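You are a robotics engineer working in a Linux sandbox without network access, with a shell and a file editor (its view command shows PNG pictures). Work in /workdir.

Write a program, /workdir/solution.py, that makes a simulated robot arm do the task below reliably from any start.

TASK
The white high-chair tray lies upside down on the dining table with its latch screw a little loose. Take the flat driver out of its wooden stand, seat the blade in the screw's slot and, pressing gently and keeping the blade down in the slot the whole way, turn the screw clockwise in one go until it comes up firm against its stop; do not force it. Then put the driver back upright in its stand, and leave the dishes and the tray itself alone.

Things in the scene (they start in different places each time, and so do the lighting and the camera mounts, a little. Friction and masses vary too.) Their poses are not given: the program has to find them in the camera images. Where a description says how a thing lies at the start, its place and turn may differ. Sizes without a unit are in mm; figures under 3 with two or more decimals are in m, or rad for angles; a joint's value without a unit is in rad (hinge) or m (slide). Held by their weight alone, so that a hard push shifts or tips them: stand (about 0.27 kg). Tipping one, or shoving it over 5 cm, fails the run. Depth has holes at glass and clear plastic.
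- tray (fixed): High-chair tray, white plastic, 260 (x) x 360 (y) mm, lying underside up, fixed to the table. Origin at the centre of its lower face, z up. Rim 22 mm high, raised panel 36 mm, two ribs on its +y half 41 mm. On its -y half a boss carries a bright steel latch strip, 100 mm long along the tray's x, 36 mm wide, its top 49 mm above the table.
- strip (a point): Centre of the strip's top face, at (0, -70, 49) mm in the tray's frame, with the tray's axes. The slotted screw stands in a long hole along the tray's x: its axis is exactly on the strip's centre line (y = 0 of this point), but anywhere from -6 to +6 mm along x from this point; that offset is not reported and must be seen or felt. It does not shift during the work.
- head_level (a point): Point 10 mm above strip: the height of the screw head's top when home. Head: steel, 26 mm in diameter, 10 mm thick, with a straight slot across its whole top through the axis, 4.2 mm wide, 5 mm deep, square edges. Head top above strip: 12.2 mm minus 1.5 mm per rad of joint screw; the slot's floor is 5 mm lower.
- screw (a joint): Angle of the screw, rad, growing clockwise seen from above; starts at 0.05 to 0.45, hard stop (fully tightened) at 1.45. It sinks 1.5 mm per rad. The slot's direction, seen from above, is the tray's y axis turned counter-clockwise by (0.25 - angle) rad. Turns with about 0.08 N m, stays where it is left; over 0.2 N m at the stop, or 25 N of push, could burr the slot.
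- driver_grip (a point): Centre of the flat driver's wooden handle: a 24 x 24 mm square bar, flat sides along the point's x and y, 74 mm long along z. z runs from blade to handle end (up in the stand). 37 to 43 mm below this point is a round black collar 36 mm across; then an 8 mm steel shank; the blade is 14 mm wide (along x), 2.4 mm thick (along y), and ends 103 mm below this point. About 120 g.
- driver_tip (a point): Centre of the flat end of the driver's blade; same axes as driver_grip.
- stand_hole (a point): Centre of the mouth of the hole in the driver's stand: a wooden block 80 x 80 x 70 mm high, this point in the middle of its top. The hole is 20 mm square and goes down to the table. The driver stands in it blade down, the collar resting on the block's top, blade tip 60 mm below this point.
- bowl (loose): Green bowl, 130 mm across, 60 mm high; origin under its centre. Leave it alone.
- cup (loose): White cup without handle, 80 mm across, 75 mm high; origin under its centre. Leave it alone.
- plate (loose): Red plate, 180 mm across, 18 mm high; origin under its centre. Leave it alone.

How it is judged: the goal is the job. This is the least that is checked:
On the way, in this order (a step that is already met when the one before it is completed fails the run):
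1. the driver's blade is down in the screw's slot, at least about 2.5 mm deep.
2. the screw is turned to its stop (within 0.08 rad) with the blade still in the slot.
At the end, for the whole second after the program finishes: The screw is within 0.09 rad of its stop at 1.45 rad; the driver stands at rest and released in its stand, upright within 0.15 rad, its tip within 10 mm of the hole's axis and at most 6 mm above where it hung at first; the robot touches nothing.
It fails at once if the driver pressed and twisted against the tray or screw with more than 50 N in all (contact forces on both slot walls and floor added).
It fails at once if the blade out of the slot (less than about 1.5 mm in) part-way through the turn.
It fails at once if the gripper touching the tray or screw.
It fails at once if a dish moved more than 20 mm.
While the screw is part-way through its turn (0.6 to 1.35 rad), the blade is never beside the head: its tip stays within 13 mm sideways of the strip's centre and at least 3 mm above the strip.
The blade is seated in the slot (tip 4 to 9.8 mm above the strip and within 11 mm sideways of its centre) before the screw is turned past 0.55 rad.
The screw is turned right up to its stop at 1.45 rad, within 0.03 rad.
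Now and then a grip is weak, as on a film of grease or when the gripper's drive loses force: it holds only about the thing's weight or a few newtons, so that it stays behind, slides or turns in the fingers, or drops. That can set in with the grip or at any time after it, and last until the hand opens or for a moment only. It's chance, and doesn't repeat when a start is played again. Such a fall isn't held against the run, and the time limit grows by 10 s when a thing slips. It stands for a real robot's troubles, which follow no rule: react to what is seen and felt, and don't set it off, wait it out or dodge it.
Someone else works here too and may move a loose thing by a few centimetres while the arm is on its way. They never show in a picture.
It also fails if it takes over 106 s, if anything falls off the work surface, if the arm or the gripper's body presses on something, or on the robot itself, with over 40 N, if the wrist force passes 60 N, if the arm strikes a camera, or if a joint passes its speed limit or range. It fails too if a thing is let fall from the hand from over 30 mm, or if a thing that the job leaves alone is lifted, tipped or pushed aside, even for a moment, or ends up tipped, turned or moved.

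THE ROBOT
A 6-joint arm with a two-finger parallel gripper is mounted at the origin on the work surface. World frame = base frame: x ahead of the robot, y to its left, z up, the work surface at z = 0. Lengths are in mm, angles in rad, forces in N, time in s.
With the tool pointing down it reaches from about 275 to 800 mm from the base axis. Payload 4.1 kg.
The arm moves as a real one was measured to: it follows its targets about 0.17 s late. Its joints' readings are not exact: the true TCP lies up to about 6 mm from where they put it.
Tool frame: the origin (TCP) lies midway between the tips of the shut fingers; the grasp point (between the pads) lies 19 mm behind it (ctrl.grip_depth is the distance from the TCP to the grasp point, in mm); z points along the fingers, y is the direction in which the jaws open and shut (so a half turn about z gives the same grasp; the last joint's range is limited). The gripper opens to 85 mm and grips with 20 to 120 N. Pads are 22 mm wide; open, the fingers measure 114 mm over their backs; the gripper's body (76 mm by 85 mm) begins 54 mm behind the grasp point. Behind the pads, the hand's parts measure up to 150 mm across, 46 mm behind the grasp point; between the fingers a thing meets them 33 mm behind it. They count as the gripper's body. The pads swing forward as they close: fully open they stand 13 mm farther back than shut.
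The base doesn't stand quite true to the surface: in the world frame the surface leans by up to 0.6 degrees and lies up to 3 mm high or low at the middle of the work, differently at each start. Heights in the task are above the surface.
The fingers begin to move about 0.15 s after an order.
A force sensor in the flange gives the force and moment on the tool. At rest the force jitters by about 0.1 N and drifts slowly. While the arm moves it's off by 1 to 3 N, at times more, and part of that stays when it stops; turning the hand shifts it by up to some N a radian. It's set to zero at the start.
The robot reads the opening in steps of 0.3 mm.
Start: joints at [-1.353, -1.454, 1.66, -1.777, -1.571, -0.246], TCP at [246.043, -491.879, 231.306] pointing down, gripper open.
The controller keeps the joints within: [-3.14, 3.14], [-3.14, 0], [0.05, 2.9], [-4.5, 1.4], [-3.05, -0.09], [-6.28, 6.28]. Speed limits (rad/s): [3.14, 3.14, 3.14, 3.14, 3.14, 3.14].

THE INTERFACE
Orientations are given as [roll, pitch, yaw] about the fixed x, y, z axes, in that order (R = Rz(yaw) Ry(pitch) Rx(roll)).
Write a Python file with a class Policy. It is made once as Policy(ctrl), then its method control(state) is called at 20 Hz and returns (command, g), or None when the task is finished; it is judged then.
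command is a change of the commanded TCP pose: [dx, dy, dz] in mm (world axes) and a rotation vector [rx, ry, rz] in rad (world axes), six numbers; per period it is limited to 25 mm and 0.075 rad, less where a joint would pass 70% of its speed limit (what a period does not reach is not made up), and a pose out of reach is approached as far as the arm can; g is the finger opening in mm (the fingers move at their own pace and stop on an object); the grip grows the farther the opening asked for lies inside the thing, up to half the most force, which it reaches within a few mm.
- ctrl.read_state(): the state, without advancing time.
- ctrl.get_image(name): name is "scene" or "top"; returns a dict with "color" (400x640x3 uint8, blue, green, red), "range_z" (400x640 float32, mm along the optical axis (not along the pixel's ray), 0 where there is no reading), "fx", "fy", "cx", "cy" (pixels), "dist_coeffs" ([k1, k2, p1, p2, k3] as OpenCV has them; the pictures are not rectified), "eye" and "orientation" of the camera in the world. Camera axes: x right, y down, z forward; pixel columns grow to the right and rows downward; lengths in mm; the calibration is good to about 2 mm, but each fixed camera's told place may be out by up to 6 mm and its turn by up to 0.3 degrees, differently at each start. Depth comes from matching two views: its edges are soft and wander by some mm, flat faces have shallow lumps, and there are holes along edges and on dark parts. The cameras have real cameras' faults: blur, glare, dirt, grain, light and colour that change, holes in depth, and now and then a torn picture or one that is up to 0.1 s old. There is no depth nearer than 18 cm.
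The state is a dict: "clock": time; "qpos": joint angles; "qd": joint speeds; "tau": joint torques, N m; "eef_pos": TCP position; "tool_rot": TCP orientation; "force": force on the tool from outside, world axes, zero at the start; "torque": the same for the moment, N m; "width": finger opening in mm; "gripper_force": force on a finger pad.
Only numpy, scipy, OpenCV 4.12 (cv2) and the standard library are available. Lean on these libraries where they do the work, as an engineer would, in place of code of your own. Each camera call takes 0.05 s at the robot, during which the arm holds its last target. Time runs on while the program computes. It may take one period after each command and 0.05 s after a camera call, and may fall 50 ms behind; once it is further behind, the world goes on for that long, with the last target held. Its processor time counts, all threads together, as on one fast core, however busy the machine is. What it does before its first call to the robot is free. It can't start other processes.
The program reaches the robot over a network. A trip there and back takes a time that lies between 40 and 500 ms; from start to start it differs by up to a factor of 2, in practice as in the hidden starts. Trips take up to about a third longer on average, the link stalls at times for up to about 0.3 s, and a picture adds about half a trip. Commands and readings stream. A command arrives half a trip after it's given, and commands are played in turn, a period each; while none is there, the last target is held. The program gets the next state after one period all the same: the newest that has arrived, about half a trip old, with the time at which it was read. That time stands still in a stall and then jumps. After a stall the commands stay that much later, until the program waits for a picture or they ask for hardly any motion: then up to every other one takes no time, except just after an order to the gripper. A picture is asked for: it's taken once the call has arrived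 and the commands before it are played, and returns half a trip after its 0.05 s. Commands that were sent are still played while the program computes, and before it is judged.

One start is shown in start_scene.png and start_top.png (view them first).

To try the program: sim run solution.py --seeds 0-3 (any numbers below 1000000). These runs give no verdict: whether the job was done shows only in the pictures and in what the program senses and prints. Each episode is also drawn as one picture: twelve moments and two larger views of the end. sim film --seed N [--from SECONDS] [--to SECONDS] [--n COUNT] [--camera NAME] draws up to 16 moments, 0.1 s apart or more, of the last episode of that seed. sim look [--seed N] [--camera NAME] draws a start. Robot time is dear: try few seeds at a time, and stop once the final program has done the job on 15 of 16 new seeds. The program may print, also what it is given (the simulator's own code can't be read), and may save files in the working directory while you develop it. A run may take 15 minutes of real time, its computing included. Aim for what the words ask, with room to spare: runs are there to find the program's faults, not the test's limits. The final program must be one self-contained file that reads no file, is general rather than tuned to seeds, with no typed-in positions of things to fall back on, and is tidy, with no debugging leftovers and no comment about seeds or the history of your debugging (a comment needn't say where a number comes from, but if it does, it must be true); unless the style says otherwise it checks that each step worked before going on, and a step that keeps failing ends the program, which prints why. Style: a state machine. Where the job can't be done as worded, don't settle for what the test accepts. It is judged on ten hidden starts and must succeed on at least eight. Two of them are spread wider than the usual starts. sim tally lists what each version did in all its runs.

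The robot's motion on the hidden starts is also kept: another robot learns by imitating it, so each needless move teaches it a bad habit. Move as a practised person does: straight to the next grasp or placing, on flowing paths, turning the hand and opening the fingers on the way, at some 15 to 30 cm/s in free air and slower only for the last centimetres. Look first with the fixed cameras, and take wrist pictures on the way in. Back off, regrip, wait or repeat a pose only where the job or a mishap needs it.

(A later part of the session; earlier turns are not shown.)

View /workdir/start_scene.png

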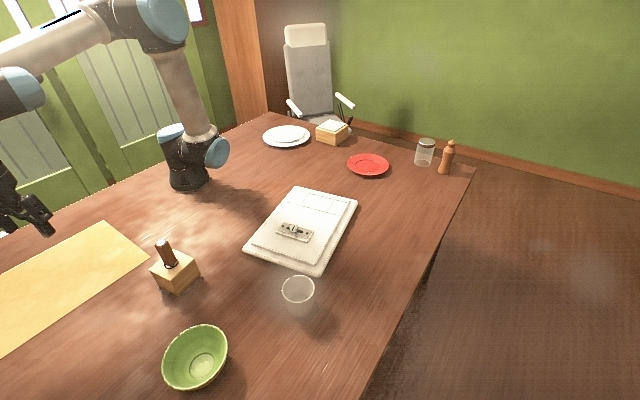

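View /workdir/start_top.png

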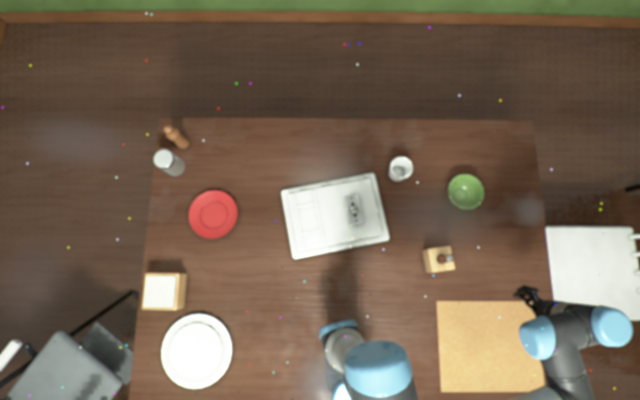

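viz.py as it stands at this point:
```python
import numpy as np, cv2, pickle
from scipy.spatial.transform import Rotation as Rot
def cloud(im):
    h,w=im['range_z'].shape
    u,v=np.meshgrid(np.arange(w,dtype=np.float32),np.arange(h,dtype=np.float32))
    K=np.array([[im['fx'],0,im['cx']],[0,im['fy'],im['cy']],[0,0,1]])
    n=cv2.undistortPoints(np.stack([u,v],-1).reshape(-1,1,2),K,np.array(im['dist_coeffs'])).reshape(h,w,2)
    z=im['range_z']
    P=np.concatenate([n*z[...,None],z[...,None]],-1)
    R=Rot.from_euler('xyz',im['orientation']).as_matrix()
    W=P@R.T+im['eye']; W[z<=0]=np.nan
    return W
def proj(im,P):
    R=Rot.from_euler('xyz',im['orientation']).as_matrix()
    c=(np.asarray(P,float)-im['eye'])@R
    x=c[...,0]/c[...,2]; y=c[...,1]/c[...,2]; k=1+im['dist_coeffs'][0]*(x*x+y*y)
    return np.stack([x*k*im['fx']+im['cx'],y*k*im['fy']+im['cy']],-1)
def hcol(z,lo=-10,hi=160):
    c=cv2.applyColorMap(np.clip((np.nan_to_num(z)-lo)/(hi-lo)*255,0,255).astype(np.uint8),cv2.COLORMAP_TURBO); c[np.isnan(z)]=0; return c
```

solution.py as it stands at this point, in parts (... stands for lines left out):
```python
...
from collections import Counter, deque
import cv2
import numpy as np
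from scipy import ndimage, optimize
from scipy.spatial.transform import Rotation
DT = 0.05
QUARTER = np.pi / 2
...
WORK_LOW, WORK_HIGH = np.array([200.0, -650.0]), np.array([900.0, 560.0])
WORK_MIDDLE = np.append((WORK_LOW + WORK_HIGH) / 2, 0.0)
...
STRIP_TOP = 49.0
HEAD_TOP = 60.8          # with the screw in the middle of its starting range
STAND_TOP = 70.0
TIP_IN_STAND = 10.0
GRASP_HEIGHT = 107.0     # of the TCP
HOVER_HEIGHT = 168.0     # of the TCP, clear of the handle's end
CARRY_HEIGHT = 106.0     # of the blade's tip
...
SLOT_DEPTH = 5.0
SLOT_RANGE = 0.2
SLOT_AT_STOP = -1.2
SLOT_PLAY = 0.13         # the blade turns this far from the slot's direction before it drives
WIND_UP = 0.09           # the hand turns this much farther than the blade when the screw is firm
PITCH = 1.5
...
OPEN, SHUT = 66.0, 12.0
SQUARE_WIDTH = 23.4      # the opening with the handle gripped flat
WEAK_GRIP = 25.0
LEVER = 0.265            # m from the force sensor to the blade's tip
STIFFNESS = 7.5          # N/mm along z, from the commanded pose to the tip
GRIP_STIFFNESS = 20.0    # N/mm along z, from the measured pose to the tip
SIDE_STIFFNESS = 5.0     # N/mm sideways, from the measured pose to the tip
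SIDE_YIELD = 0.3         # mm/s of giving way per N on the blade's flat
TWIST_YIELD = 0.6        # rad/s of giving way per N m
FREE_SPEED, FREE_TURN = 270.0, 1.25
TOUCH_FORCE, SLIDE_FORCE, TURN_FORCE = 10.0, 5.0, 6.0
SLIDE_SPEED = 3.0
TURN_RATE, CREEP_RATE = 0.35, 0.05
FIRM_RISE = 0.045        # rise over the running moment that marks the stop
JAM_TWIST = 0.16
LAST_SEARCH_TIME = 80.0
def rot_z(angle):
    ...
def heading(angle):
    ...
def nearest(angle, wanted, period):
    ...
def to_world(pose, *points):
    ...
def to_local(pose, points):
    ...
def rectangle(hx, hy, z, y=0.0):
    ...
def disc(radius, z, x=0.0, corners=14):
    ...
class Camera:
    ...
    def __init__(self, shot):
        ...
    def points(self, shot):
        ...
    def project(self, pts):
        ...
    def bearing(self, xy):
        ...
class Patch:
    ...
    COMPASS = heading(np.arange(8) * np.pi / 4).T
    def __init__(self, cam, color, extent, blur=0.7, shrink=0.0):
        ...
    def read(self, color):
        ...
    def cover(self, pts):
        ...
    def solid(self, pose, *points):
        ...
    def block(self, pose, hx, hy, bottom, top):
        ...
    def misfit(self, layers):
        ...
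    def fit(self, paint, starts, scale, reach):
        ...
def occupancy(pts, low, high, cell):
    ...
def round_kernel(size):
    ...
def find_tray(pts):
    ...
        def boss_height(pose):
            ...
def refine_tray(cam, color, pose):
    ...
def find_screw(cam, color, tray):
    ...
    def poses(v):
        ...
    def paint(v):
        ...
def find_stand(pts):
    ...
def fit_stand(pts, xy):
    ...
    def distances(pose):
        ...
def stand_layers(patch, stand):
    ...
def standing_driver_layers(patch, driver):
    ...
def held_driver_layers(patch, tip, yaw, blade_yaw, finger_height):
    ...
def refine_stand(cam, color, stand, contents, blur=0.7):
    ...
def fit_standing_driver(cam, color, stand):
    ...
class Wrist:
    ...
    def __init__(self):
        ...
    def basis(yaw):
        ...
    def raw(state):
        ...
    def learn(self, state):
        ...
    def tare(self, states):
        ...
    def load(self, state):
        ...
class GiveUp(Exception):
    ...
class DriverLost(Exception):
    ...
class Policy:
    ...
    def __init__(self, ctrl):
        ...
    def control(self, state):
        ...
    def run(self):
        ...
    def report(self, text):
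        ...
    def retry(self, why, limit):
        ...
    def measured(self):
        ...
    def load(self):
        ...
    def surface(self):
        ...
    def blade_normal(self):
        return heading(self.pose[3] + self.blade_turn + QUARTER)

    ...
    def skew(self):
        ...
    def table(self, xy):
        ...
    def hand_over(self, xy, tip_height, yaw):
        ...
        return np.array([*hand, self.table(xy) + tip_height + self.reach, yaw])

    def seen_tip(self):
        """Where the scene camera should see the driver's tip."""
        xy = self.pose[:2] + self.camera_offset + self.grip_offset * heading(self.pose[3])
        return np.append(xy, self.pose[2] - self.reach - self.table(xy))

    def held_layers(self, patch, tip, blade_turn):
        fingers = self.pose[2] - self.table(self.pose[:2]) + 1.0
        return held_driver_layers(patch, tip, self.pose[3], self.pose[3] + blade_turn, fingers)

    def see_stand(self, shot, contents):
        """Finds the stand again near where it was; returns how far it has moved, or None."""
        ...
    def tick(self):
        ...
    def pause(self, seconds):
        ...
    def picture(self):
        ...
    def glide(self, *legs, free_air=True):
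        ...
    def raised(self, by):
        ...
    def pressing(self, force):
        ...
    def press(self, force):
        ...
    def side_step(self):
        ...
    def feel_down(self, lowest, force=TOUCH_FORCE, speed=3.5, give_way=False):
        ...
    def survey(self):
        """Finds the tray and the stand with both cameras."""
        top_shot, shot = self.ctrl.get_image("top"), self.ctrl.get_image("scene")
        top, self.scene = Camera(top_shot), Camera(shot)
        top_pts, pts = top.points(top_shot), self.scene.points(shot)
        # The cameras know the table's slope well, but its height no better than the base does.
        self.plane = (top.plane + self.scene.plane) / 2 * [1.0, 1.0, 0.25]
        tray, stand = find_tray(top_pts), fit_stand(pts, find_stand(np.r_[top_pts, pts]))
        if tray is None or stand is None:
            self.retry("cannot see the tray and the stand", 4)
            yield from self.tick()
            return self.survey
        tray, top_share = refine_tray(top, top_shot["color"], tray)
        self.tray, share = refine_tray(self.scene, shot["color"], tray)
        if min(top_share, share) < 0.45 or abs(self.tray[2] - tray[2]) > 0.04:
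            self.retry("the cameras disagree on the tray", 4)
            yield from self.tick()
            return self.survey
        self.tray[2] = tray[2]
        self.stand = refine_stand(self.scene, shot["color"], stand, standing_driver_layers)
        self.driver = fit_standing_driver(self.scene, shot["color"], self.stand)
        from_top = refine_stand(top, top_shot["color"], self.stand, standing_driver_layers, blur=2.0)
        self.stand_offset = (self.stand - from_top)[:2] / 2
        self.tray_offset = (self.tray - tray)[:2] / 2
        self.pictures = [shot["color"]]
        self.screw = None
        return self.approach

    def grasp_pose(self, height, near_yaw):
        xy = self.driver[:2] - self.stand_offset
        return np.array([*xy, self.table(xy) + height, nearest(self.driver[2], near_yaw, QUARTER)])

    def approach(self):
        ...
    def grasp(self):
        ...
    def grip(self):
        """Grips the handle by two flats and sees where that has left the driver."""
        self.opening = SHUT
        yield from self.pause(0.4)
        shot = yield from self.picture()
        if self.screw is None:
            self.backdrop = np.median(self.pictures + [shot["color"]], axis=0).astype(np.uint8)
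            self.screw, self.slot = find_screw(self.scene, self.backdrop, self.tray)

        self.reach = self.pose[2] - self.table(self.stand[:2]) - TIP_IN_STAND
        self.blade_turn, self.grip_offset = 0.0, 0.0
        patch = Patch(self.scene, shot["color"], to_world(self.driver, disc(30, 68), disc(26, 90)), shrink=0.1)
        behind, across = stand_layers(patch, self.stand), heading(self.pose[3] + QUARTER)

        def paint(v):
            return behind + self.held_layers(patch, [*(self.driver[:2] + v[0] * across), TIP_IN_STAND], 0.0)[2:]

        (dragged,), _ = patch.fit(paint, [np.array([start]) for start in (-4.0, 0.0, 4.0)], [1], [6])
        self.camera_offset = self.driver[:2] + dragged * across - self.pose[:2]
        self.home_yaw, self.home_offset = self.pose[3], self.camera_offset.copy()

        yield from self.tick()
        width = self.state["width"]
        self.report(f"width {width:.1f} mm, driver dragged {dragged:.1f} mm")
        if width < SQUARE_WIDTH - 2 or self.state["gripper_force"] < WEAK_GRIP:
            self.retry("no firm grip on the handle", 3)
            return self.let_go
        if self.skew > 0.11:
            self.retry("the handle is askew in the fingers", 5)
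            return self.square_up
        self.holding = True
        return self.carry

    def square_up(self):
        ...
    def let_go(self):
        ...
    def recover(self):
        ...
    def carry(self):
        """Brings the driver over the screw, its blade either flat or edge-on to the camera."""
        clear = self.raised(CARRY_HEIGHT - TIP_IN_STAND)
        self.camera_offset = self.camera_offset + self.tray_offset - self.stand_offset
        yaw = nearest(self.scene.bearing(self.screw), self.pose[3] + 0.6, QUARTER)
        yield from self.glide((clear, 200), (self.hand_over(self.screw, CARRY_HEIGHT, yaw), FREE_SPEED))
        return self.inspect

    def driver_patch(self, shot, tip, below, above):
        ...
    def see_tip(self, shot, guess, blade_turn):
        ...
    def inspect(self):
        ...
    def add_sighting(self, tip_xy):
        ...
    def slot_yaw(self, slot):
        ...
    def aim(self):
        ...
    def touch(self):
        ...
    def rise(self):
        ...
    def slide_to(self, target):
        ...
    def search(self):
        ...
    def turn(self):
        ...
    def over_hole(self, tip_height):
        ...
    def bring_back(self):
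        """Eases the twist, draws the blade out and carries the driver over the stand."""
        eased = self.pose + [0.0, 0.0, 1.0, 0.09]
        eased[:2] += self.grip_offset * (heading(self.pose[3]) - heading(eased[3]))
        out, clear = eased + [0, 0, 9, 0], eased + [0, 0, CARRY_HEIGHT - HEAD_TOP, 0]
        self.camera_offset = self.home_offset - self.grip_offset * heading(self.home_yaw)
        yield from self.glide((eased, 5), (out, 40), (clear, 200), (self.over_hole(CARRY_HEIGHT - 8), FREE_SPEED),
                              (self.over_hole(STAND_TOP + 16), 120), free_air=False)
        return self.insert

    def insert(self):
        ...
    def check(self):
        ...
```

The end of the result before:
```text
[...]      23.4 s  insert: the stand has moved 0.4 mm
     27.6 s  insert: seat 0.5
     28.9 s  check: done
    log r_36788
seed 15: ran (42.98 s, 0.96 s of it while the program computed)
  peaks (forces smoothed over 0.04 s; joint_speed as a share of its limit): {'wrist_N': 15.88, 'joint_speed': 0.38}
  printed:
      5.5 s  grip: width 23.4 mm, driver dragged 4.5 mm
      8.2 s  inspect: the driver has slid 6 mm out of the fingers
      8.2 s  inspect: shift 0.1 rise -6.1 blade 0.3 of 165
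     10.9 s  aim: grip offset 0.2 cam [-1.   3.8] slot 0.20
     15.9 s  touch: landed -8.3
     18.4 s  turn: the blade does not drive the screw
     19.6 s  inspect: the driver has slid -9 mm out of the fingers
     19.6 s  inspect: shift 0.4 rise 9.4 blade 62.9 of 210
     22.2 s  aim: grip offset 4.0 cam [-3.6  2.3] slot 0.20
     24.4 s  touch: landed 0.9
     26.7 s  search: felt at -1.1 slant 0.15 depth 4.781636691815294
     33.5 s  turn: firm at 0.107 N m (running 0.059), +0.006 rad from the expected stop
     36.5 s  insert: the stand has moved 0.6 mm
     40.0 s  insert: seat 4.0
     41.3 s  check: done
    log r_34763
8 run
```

```bash
cd /workdir; cat > t8.py <<'E'
from solution import *
import pickle,glob,sys
from viz import hcol
R=sorted(glob.glob('data/r_*.pkl')); rows=[]
for f in R:
    d=pickle.load(open(f,'rb')); P=[p for p in d['pics'] if p[1]=='scene']; cam=Camera(P[0][2]); I=d['info']; col=[]
    for tag in ('inspect','aim'):
        p=[p for p in P if p[0]==tag][0]; a,b=cam.project(np.array([*I['screw'],p[3][2]-50])).astype(int)
        im=cv2.resize(p[2]['color'][b-28:b+24,a-20:a+20],None,fx=6,fy=6,interpolation=cv2.INTER_CUBIC); cv2.putText(im,f[7:12],(2,300),0,.6,(0,0,255)); col.append(im)
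    z=p[2]['range_z']; p=[p for p in P if p[0]=='inspect'][0]; z=p[2]['range_z'].copy(); z[z==0]=np.nan; z0=((np.array([*I['screw'],160])-cam.eye)@cam.R)[2];a,b=cam.project(np.array([*I['screw'],p[3][2]-50])).astype(int)
    col.append(cv2.resize(hcol(z[b-28:b+24,a-20:a+20]-z0,-60,100),None,fx=6,fy=6,interpolation=0))
    rows.append(np.vstack(col))
cv2.imwrite('a.png',np.vstack([np.hstack(rows[:8]),np.hstack(rows[8:16])]))
E
python3 t8.py
```

View /workdir/a.png

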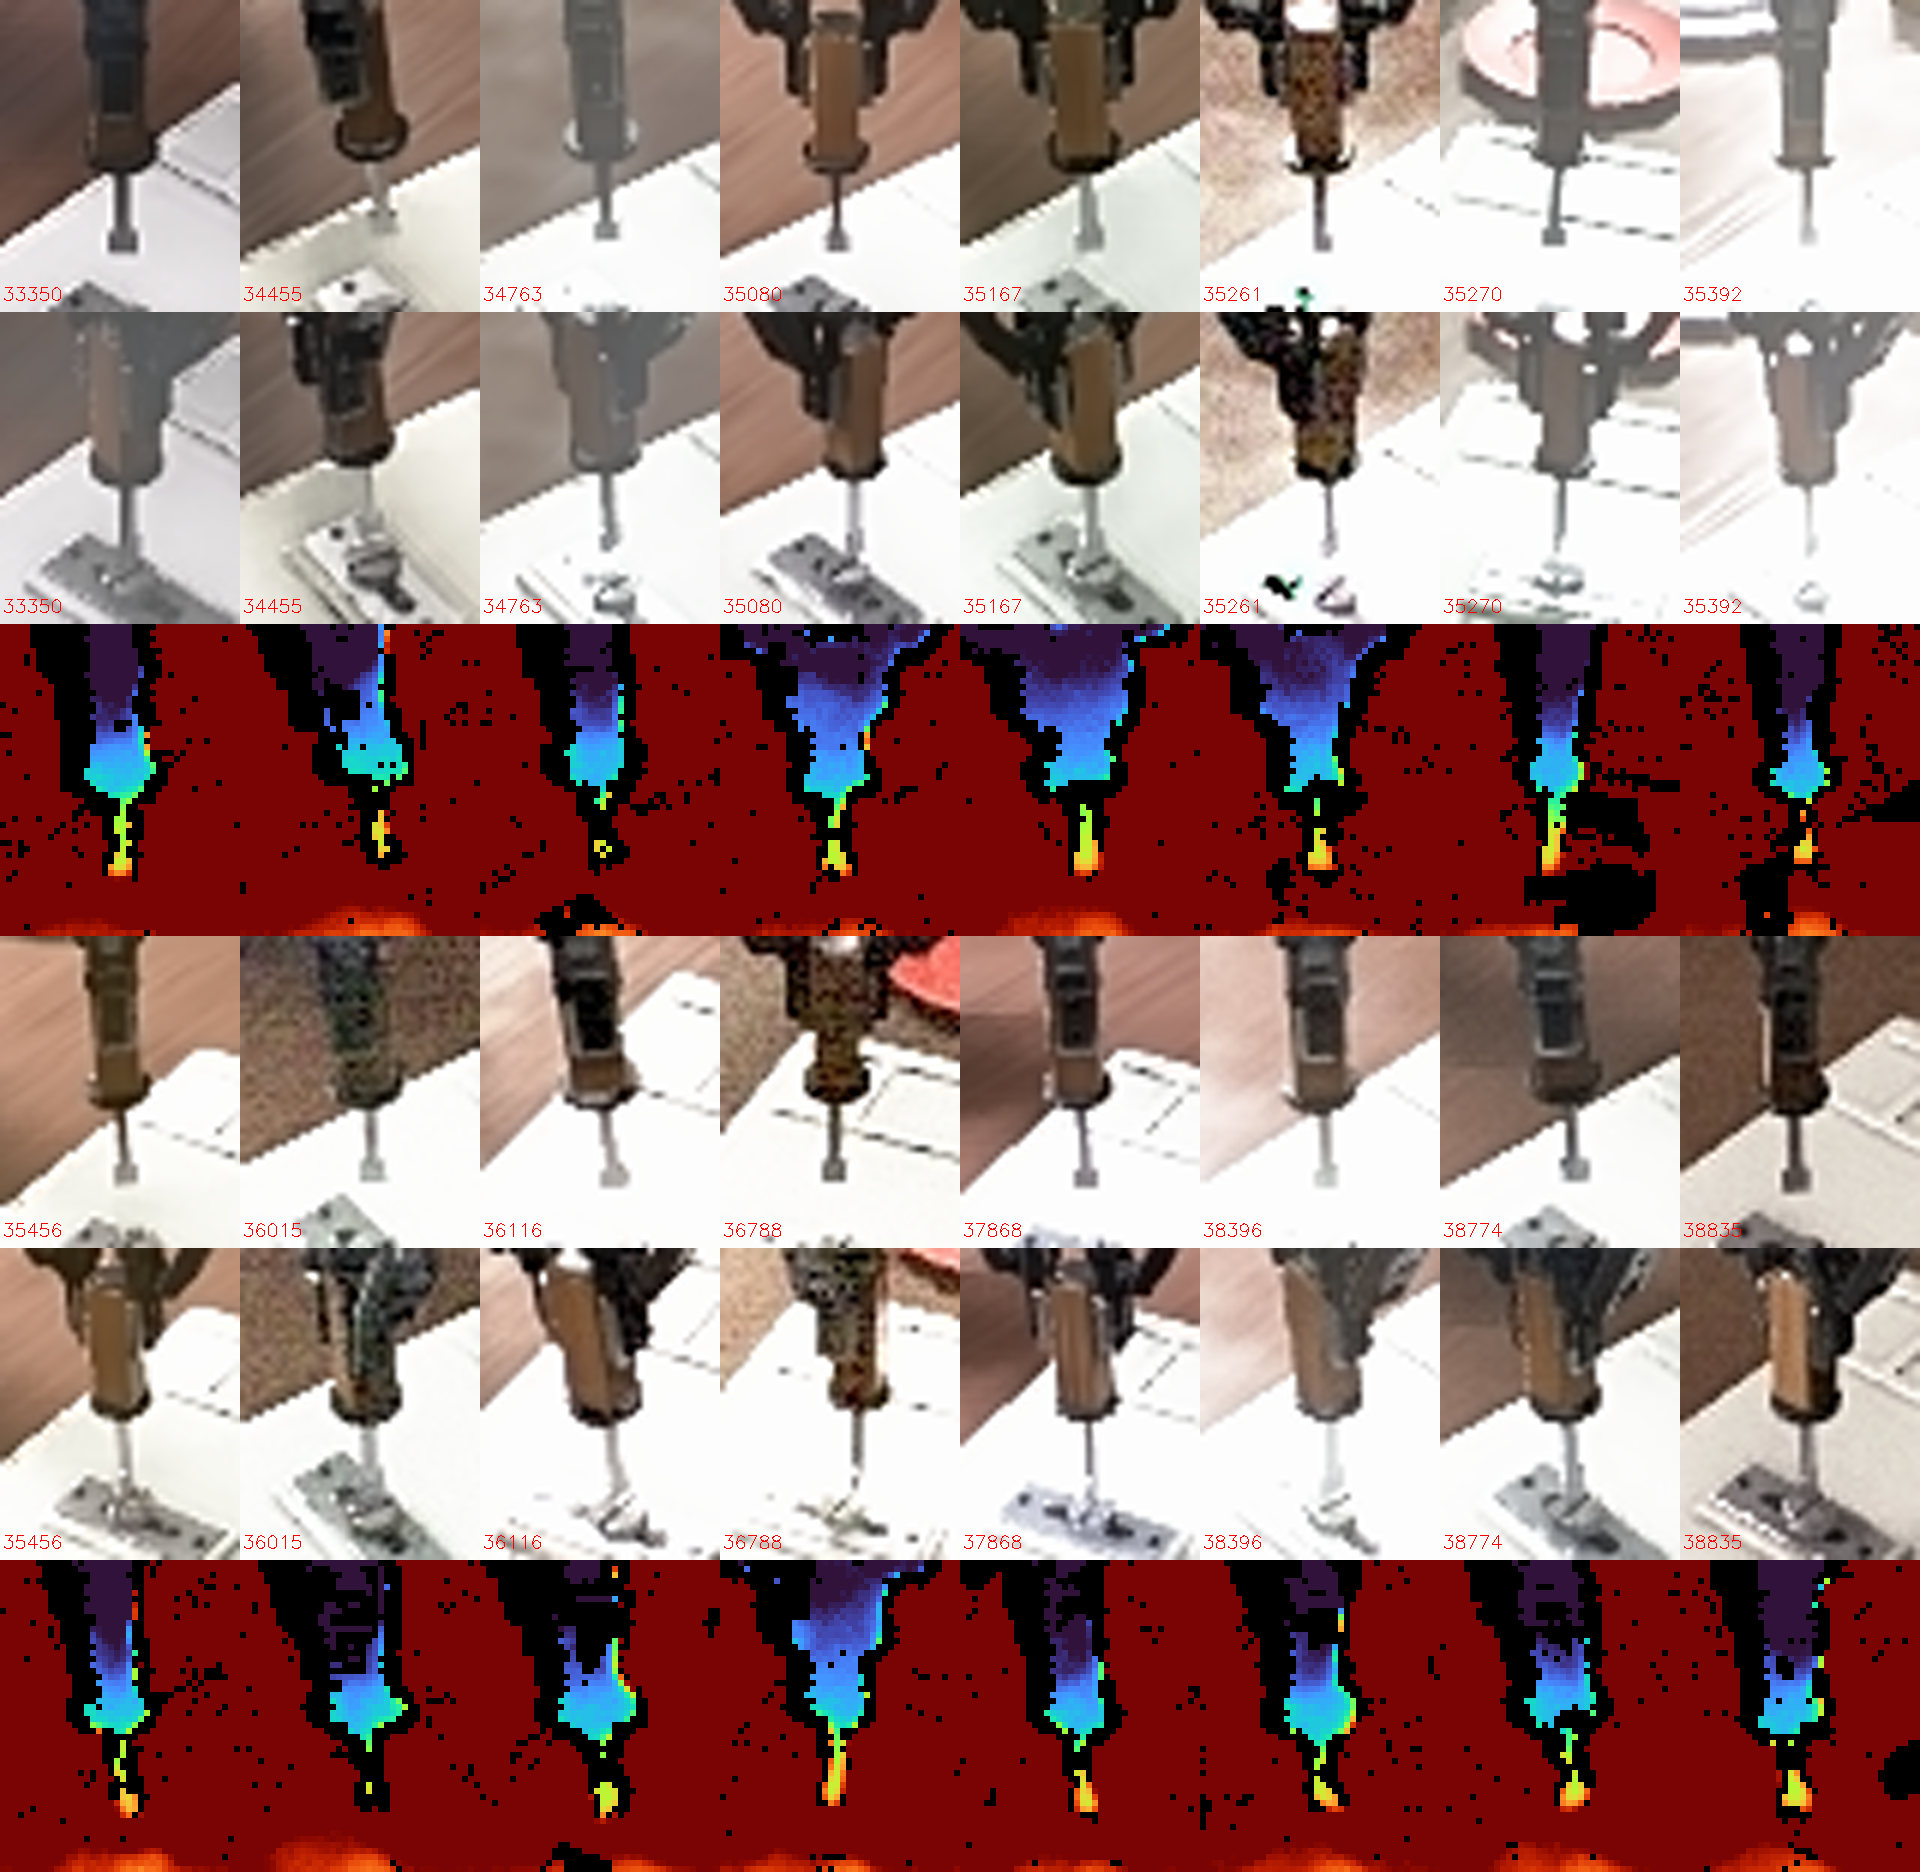

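```bash
cd /workdir; cat > t9.py <<'E'
from solution import *
import solution as S
import pickle,glob,sys
np.set_printoptions(precision=1,suppress=True,linewidth=220)
def load():
  out=[]
  for f in sorted(glob.glob('data/r_*.pkl')):
    d=pickle.load(open(f,'rb')); I=d['info']; L=d['log']; P=[p for p in d['pics'] if p[1]=='scene']; d['cam']=Camera(P[0][2]); d['name']=f[7:12]
    if 'blade_turn' not in I or not any(p[0]=='aim' for p in P): continue
    d['A']=[p for p in P if p[0]=='inspect'][0]; d['B']=[p for p in P if p[0]=='aim'][0]; g=[p for p in P if p[0] in('grip','grasp')][-1]
    d['table']=lambda xy,I=I:I['plane']@np.append(xy-WORK_MIDDLE[:2],1)
    d['reach']=g[3][2]-d['table'](I['stand'][:2])-10; d['bt']=I['blade_turn'] if f[7:12]!='35261' else QUARTER
    F=np.array(d['loads']); m=np.array([l[0]=='turn' for l in L])&(F[:,3]>.04); d['c']=None
    if m.sum()>50:
        e=np.array([l[3]['eef_pos'] for l in L])[m]; y=np.array([l[3]['tool_rot'][2] for l in L])[m]; n=heading(y+d['bt']+QUARTER+.13).T
        q=e[:,:2]+F[m,:2]/5-[.15,0]; A=np.c_[n,(n*heading(y).T).sum(1)]; d['fit']=(n,(n*q).sum(1),A[:,2])
        d['c']=1; d['floor']=np.median((e[:,2]+F[m,2]/20)[-20:])-d['table'](I['screw'])-d['reach']-54.0
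    out.append(d)
  return out
def layers(patch,tip,yaw,byaw,fh,mode):
    x,y,z=tip; pose=(x,y,yaw); near=np.sign(to_local(pose,patch.cam.eye)[1])
    C=lambda p,*a:patch.solid(p,*a)[0]
    far,nr=(C(pose,rectangle(11,4,fh,16*s),rectangle(11,7,fh+37,19*s)) for s in(-near,near))
    blade=C((x,y,byaw),rectangle(7,1.2,z),rectangle(7,1.2,z+13)); shank=C(pose,disc(4,z+13,corners=8),disc(4,z+60,corners=8))
    collar=C(pose,disc(18,z+60),disc(18,z+66)); top=C(pose,disc(18,z+66)); handle=C(pose,rectangle(12,12,z+66),rectangle(12,12,z+140))
    if mode==0: return [(blade,),(shank,),(far,),(collar,),(handle,),(nr,)]
    steel=np.maximum(blade,shank); body=np.maximum.reduce([far,nr,collar,handle])
    if mode==1: return [(steel,),(body,)]
    if mode==2: return [(steel,),(body,top*(1-handle))]
    if mode==3: return [(steel,),(body,top*(1-handle),handle*(1-nr))]
    if mode==4: return [(blade,),(shank,),(body,top*(1-handle),handle*(1-nr))]
def run(D,mode,shr,verbose,hi=70):
  E=[]
  for d in D:
    I=d['info']; cam=d['cam']; res=[]
    def patchf(p,tip,below,above):
        pa=Patch(cam,p[2]['color'],np.r_[disc(22,-4-below),disc(31,50),disc(29,hi+above)]+tip,shrink=shr); return pa,[(1.0,*pa.ramps,*pa.read(I['backdrop']).T/100)]
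    p=d['A']; H=p[3]; tip=np.append(H[:2]+I['home_offset'],H[2]-d['reach']-d['table'](H[:2])); fh=lambda H:H[2]-d['table'](H[:2])+1
    b=cam.bearing(tip); sw=heading(b+QUARTER); pa,bg=patchf(p,tip,36,10)
    (sh,ri),_=pa.fit(lambda v:bg+layers(pa,tip+[*(v[0]*sw),v[1]],H[3],H[3],fh(H),mode),[np.array([0.,s]) for s in(8,0,-8,-18,-28)],[1,1],[14,7])
    tip[:2]+=sh*sw-heading(b)*np.clip(ri,-8,8)*np.linalg.norm(cam.eye[:2]-tip[:2])/(cam.eye[2]-tip[2]); pa,bg=patchf(p,tip,0,0)
    f=[pa.fit(lambda v:bg+layers(pa,[*v,tip[2]],H[3],H[3]+t,fh(H),mode),[tip[:2]],[1,1],[8,8]) for t in(0,QUARTER)]
    k=int(d['bt']>0); mA=f[k][0]-H[:2]; yA=H[3]; mar=f[1-k][1]-f[k][1]
    p=d['B']; H=p[3]; tip=np.append(H[:2]+mA,H[2]-d['reach']-d['table'](H[:2])); pa,bg=patchf(p,tip,0,0)
    mB=pa.fit(lambda v:bg+layers(pa,[*v,tip[2]],H[3],H[3]+d['bt'],fh(H),mode),[tip[:2]],[1,1],[8,8])[0]-H[:2]
    A=np.r_[np.c_[np.eye(2),heading(yA)],np.c_[np.eye(2),heading(H[3])],[[0,0,.15]]]; bb=np.r_[mA,mB,0]; x=np.linalg.lstsq(A,bb,rcond=None)[0]; inc=np.linalg.norm((A@x-bb)[:4])
    off=mB-x[2]*heading(H[3]); err=np.array([np.nan]*2)
    if d['c']:
        n,r,k2=d['fit']; c=np.linalg.lstsq(n,r+k2*x[2],rcond=None)[0]; err=(I['screw']-off-c)@rot_z(I['tray'][2])[:2,:2]
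    E.append([*err,inc,ri,mar])
    if verbose: print(d['name'],'x' if k else ' ','sh,ri',np.array([sh,ri]),'margin %.0f/%.0f'%(mar,f[k][1]),'o %.1f inc %.1f'%(x[2],inc),'aim err',err,'floor %.1f'%d.get('floor',np.nan),'doff',off-(I['home_offset']-x[2]*heading(I['home_yaw'])),I['tray_offset']-I['stand_offset'])
  E=np.array(E); print(mode,shr,hi,'mean',np.nanmean(E,0),'sd',np.nanstd(E,0),'min margin %.0f'%E[:,4].min())
if __name__=='__main__':
  D=load()
  for mode,shr in [(0,.3),(1,.3),(2,.3),(3,.3),(4,.3),(2,.15),(3,.15),(3,.45)]: run(D,mode,shr,mode in(2,3) and shr==.3)
E
OMP_NUM_THREADS=1 python3 t9.py
```

```text
0 0.3 70 mean [-1.3  0.4  0.7 -2.  92.1] sd [ 4.3  2.6  0.5  4.5 58.1] min margin 0
1 0.3 70 mean [ -0.   -0.7   0.7  -0.3 100.8] sd [ 1.2  1.6  0.5  3.  63.2] min margin -7
33350   sh,ri [-0.5 -1.8] margin 179/146 o 1.1 inc 0.1 aim err [-0.4 -0.7] floor 0.9 doff [ 0.7 -3.3] [ 2.8 -1. ]
34455   sh,ri [6.5 7.9] margin 89/352 o 7.0 inc 0.8 aim err [-0.1 -4.4] floor 0.4 doff [-0.9  7.8] [0.8 2.6]
34763   sh,ri [2.6 3.9] margin 92/189 o 2.6 inc 1.0 aim err [ 1.1 -1.9] floor -2.4 doff [-0.2  6.1] [1.8 1.9]
35080 x sh,ri [-4.1 -3.9] margin 125/107 o 7.7 inc 0.7 aim err [0.5 0.1] floor -0.1 doff [ 0.1 -5. ] [-0.6  0.5]
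35167 x sh,ri [-1.1 -1.4] margin 119/160 o 2.8 inc 0.4 aim err [ 1.2 -2. ] floor -1.0 doff [ 0.1 -0.9] [ 0.6 -1.4]
35261 x sh,ri [-5.6 -1.3] margin 1/573 o 1.1 inc 1.0 aim err [nan nan] floor nan doff [-4.3 -4.1] [-2.  -1.8]
35270   sh,ri [-2.5  0.5] margin 195/216 o 3.0 inc 0.5 aim err [-1.4 -1. ] floor -0.5 doff [-2.  -1.7] [-0.6  1.5]
35392   sh,ri [-1.4 -4.7] margin -0/377 o -0.1 inc 0.6 aim err [-2.4  2.2] floor -0.5 doff [ 3.8 -5.6] [ 0.1 -1.6]
35456   sh,ri [-2.  -1.4] margin 70/186 o 0.1 inc 0.3 aim err [-0.5 -1.5] floor 1.1 doff [-0.3 -3.4] [-0.5  1. ]
36015   sh,ri [4.2 2.9] margin 72/203 o 5.3 inc 0.5 aim err [ 1.5 -0.7] floor -0.4 doff [2.2 1.7] [1.  2.1]
36116   sh,ri [-1.4  0.8] margin 93/333 o -2.1 inc 0.7 aim err [ 0.1 -1.4] floor -0.4 doff [-1.6  1. ] [ 0.5 -0.2]
36788 x sh,ri [-1.7  0.4] margin 149/206 o 7.0 inc 0.6 aim err [ 0.5 -0.9] floor -0.9 doff [0.1 0. ] [1.5 1.6]
37868   sh,ri [-1.7 -2. ] margin 129/203 o -0.8 inc 0.1 aim err [0.3 0.3] floor 0.5 doff [ 0.8 -2.5] [1.1 2.3]
38396   sh,ri [-4.  -2.2] margin 4/417 o -0.0 inc 2.0 aim err [-1.1  0.4] floor 0.1 doff [ 0.1 -2.3] [-0.4 -2.6]
38774   sh,ri [-0.  0.] margin 119/196 o 1.3 inc 0.6 aim err [ 1.4 -1.5] floor -0.9 doff [ 0.6 -0. ] [ 0.3 -1.4]
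38835   sh,ri [-3.9 -1.5] margin 201/211 o -1.3 inc 0.2 aim err [-1.9  0.3] floor 1.0 doff [-1.9 -3.2] [0.5 0.6]
2 0.3 70 mean [ -0.1  -0.8   0.6  -0.2 102.3] sd [ 1.2  1.4  0.5  3.  61.7] min margin -0
33350   sh,ri [-0.5 -1.7] margin 182/137 o 1.2 inc 0.1 aim err [-0.2 -0.8] floor 0.9 doff [ 0.7 -3.3] [ 2.8 -1. ]
34455   sh,ri [6.5 8. ] margin 89/347 o 7.9 inc 0.9 aim err [ 0.5 -3.6] floor 0.4 doff [-0.8  7.3] [0.8 2.6]
34763   sh,ri [2.6 3.9] margin 91/188 o 2.8 inc 1.1 aim err [ 1.2 -1.9] floor -2.4 doff [-0.1  6.1] [1.8 1.9]
35080 x sh,ri [-4.1 -3.1] margin 128/98 o 7.7 inc 0.8 aim err [ 0.9 -0.1] floor -0.1 doff [-0.2 -4.7] [-0.6  0.5]
35167 x sh,ri [-1.1 -0.5] margin 124/114 o 2.3 inc 0.3 aim err [ 1.4 -2.6] floor -1.0 doff [-0.1 -0.4] [ 0.6 -1.4]
35261 x sh,ri [-5.6 -1. ] margin 3/566 o 1.1 inc 1.1 aim err [nan nan] floor nan doff [-4.6 -3.8] [-2.  -1.8]
35270   sh,ri [-2.5  0.6] margin 195/216 o 0.3 inc 1.1 aim err [-2.3 -0.1] floor -0.5 doff [-3.3 -2.2] [-0.6  1.5]
35392   sh,ri [-1.4 -4.6] margin 3/371 o -0.4 inc 0.6 aim err [-2.3  1.9] floor -0.5 doff [ 3.5 -5.3] [ 0.1 -1.6]
35456   sh,ri [-2.  -1.3] margin 71/184 o -0.8 inc 0.7 aim err [-0.9 -1.9] floor 1.1 doff [-0.8 -3. ] [-0.5  1. ]
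36015   sh,ri [4.2 3. ] margin 71/195 o 5.4 inc 0.5 aim err [ 1.7 -0.7] floor -0.4 doff [2.1 1.8] [1.  2.1]
36116   sh,ri [-1.4  0.9] margin 93/316 o -2.0 inc 0.8 aim err [ 0.2 -1.4] floor -0.4 doff [-1.6  1.1] [ 0.5 -0.2]
36788 x sh,ri [-1.7  0.3] margin 149/204 o 7.1 inc 0.7 aim err [ 0.3 -0.8] floor -0.9 doff [0.3 0. ] [1.5 1.6]
37868   sh,ri [-1.8 -1.7] margin 128/200 o -0.2 inc 0.4 aim err [0.6 0.3] floor 0.5 doff [ 1.  -2.8] [1.1 2.3]
38396   sh,ri [-4.  -1.9] margin 5/383 o -0.5 inc 2.0 aim err [-1.  -0.2] floor 0.1 doff [-0.3 -1.8] [-0.4 -2.6]
38774   sh,ri [-0.   0.2] margin 127/186 o 1.7 inc 0.7 aim err [ 1.8 -1.4] floor -0.9 doff [0.6 0. ] [ 0.3 -1.4]
38835   sh,ri [-3.9 -1.5] margin 202/209 o -0.4 inc 0.4 aim err [-1.3  0.7] floor 1.0 doff [-1.7 -3.2] [0.5 0.6]
3 0.3 70 mean [  0.   -0.8   0.8  -0.  103.8] sd [ 1.3  1.3  0.4  2.9 61.7] min margin 3
4 0.3 70 mean [ -0.1  -0.6   0.8  -0.1 103.2] sd [ 1.4  1.4  0.6  2.8 46.2] min margin 26
2 0.15 70 mean [ 0.5 -1.   0.7  0.1 94.7] sd [ 1.2  1.2  0.5  3.  59.7] min margin -6
3 0.15 70 mean [ 0.4 -1.   0.9  0.4 95.3] sd [ 1.5  1.2  0.6  2.9 59.9] min margin -5
3 0.45 70 mean [ -0.3  -0.8   0.7  -0.3 106.7] sd [ 1.1  1.6  0.4  2.9 60.8] min margin -1
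```

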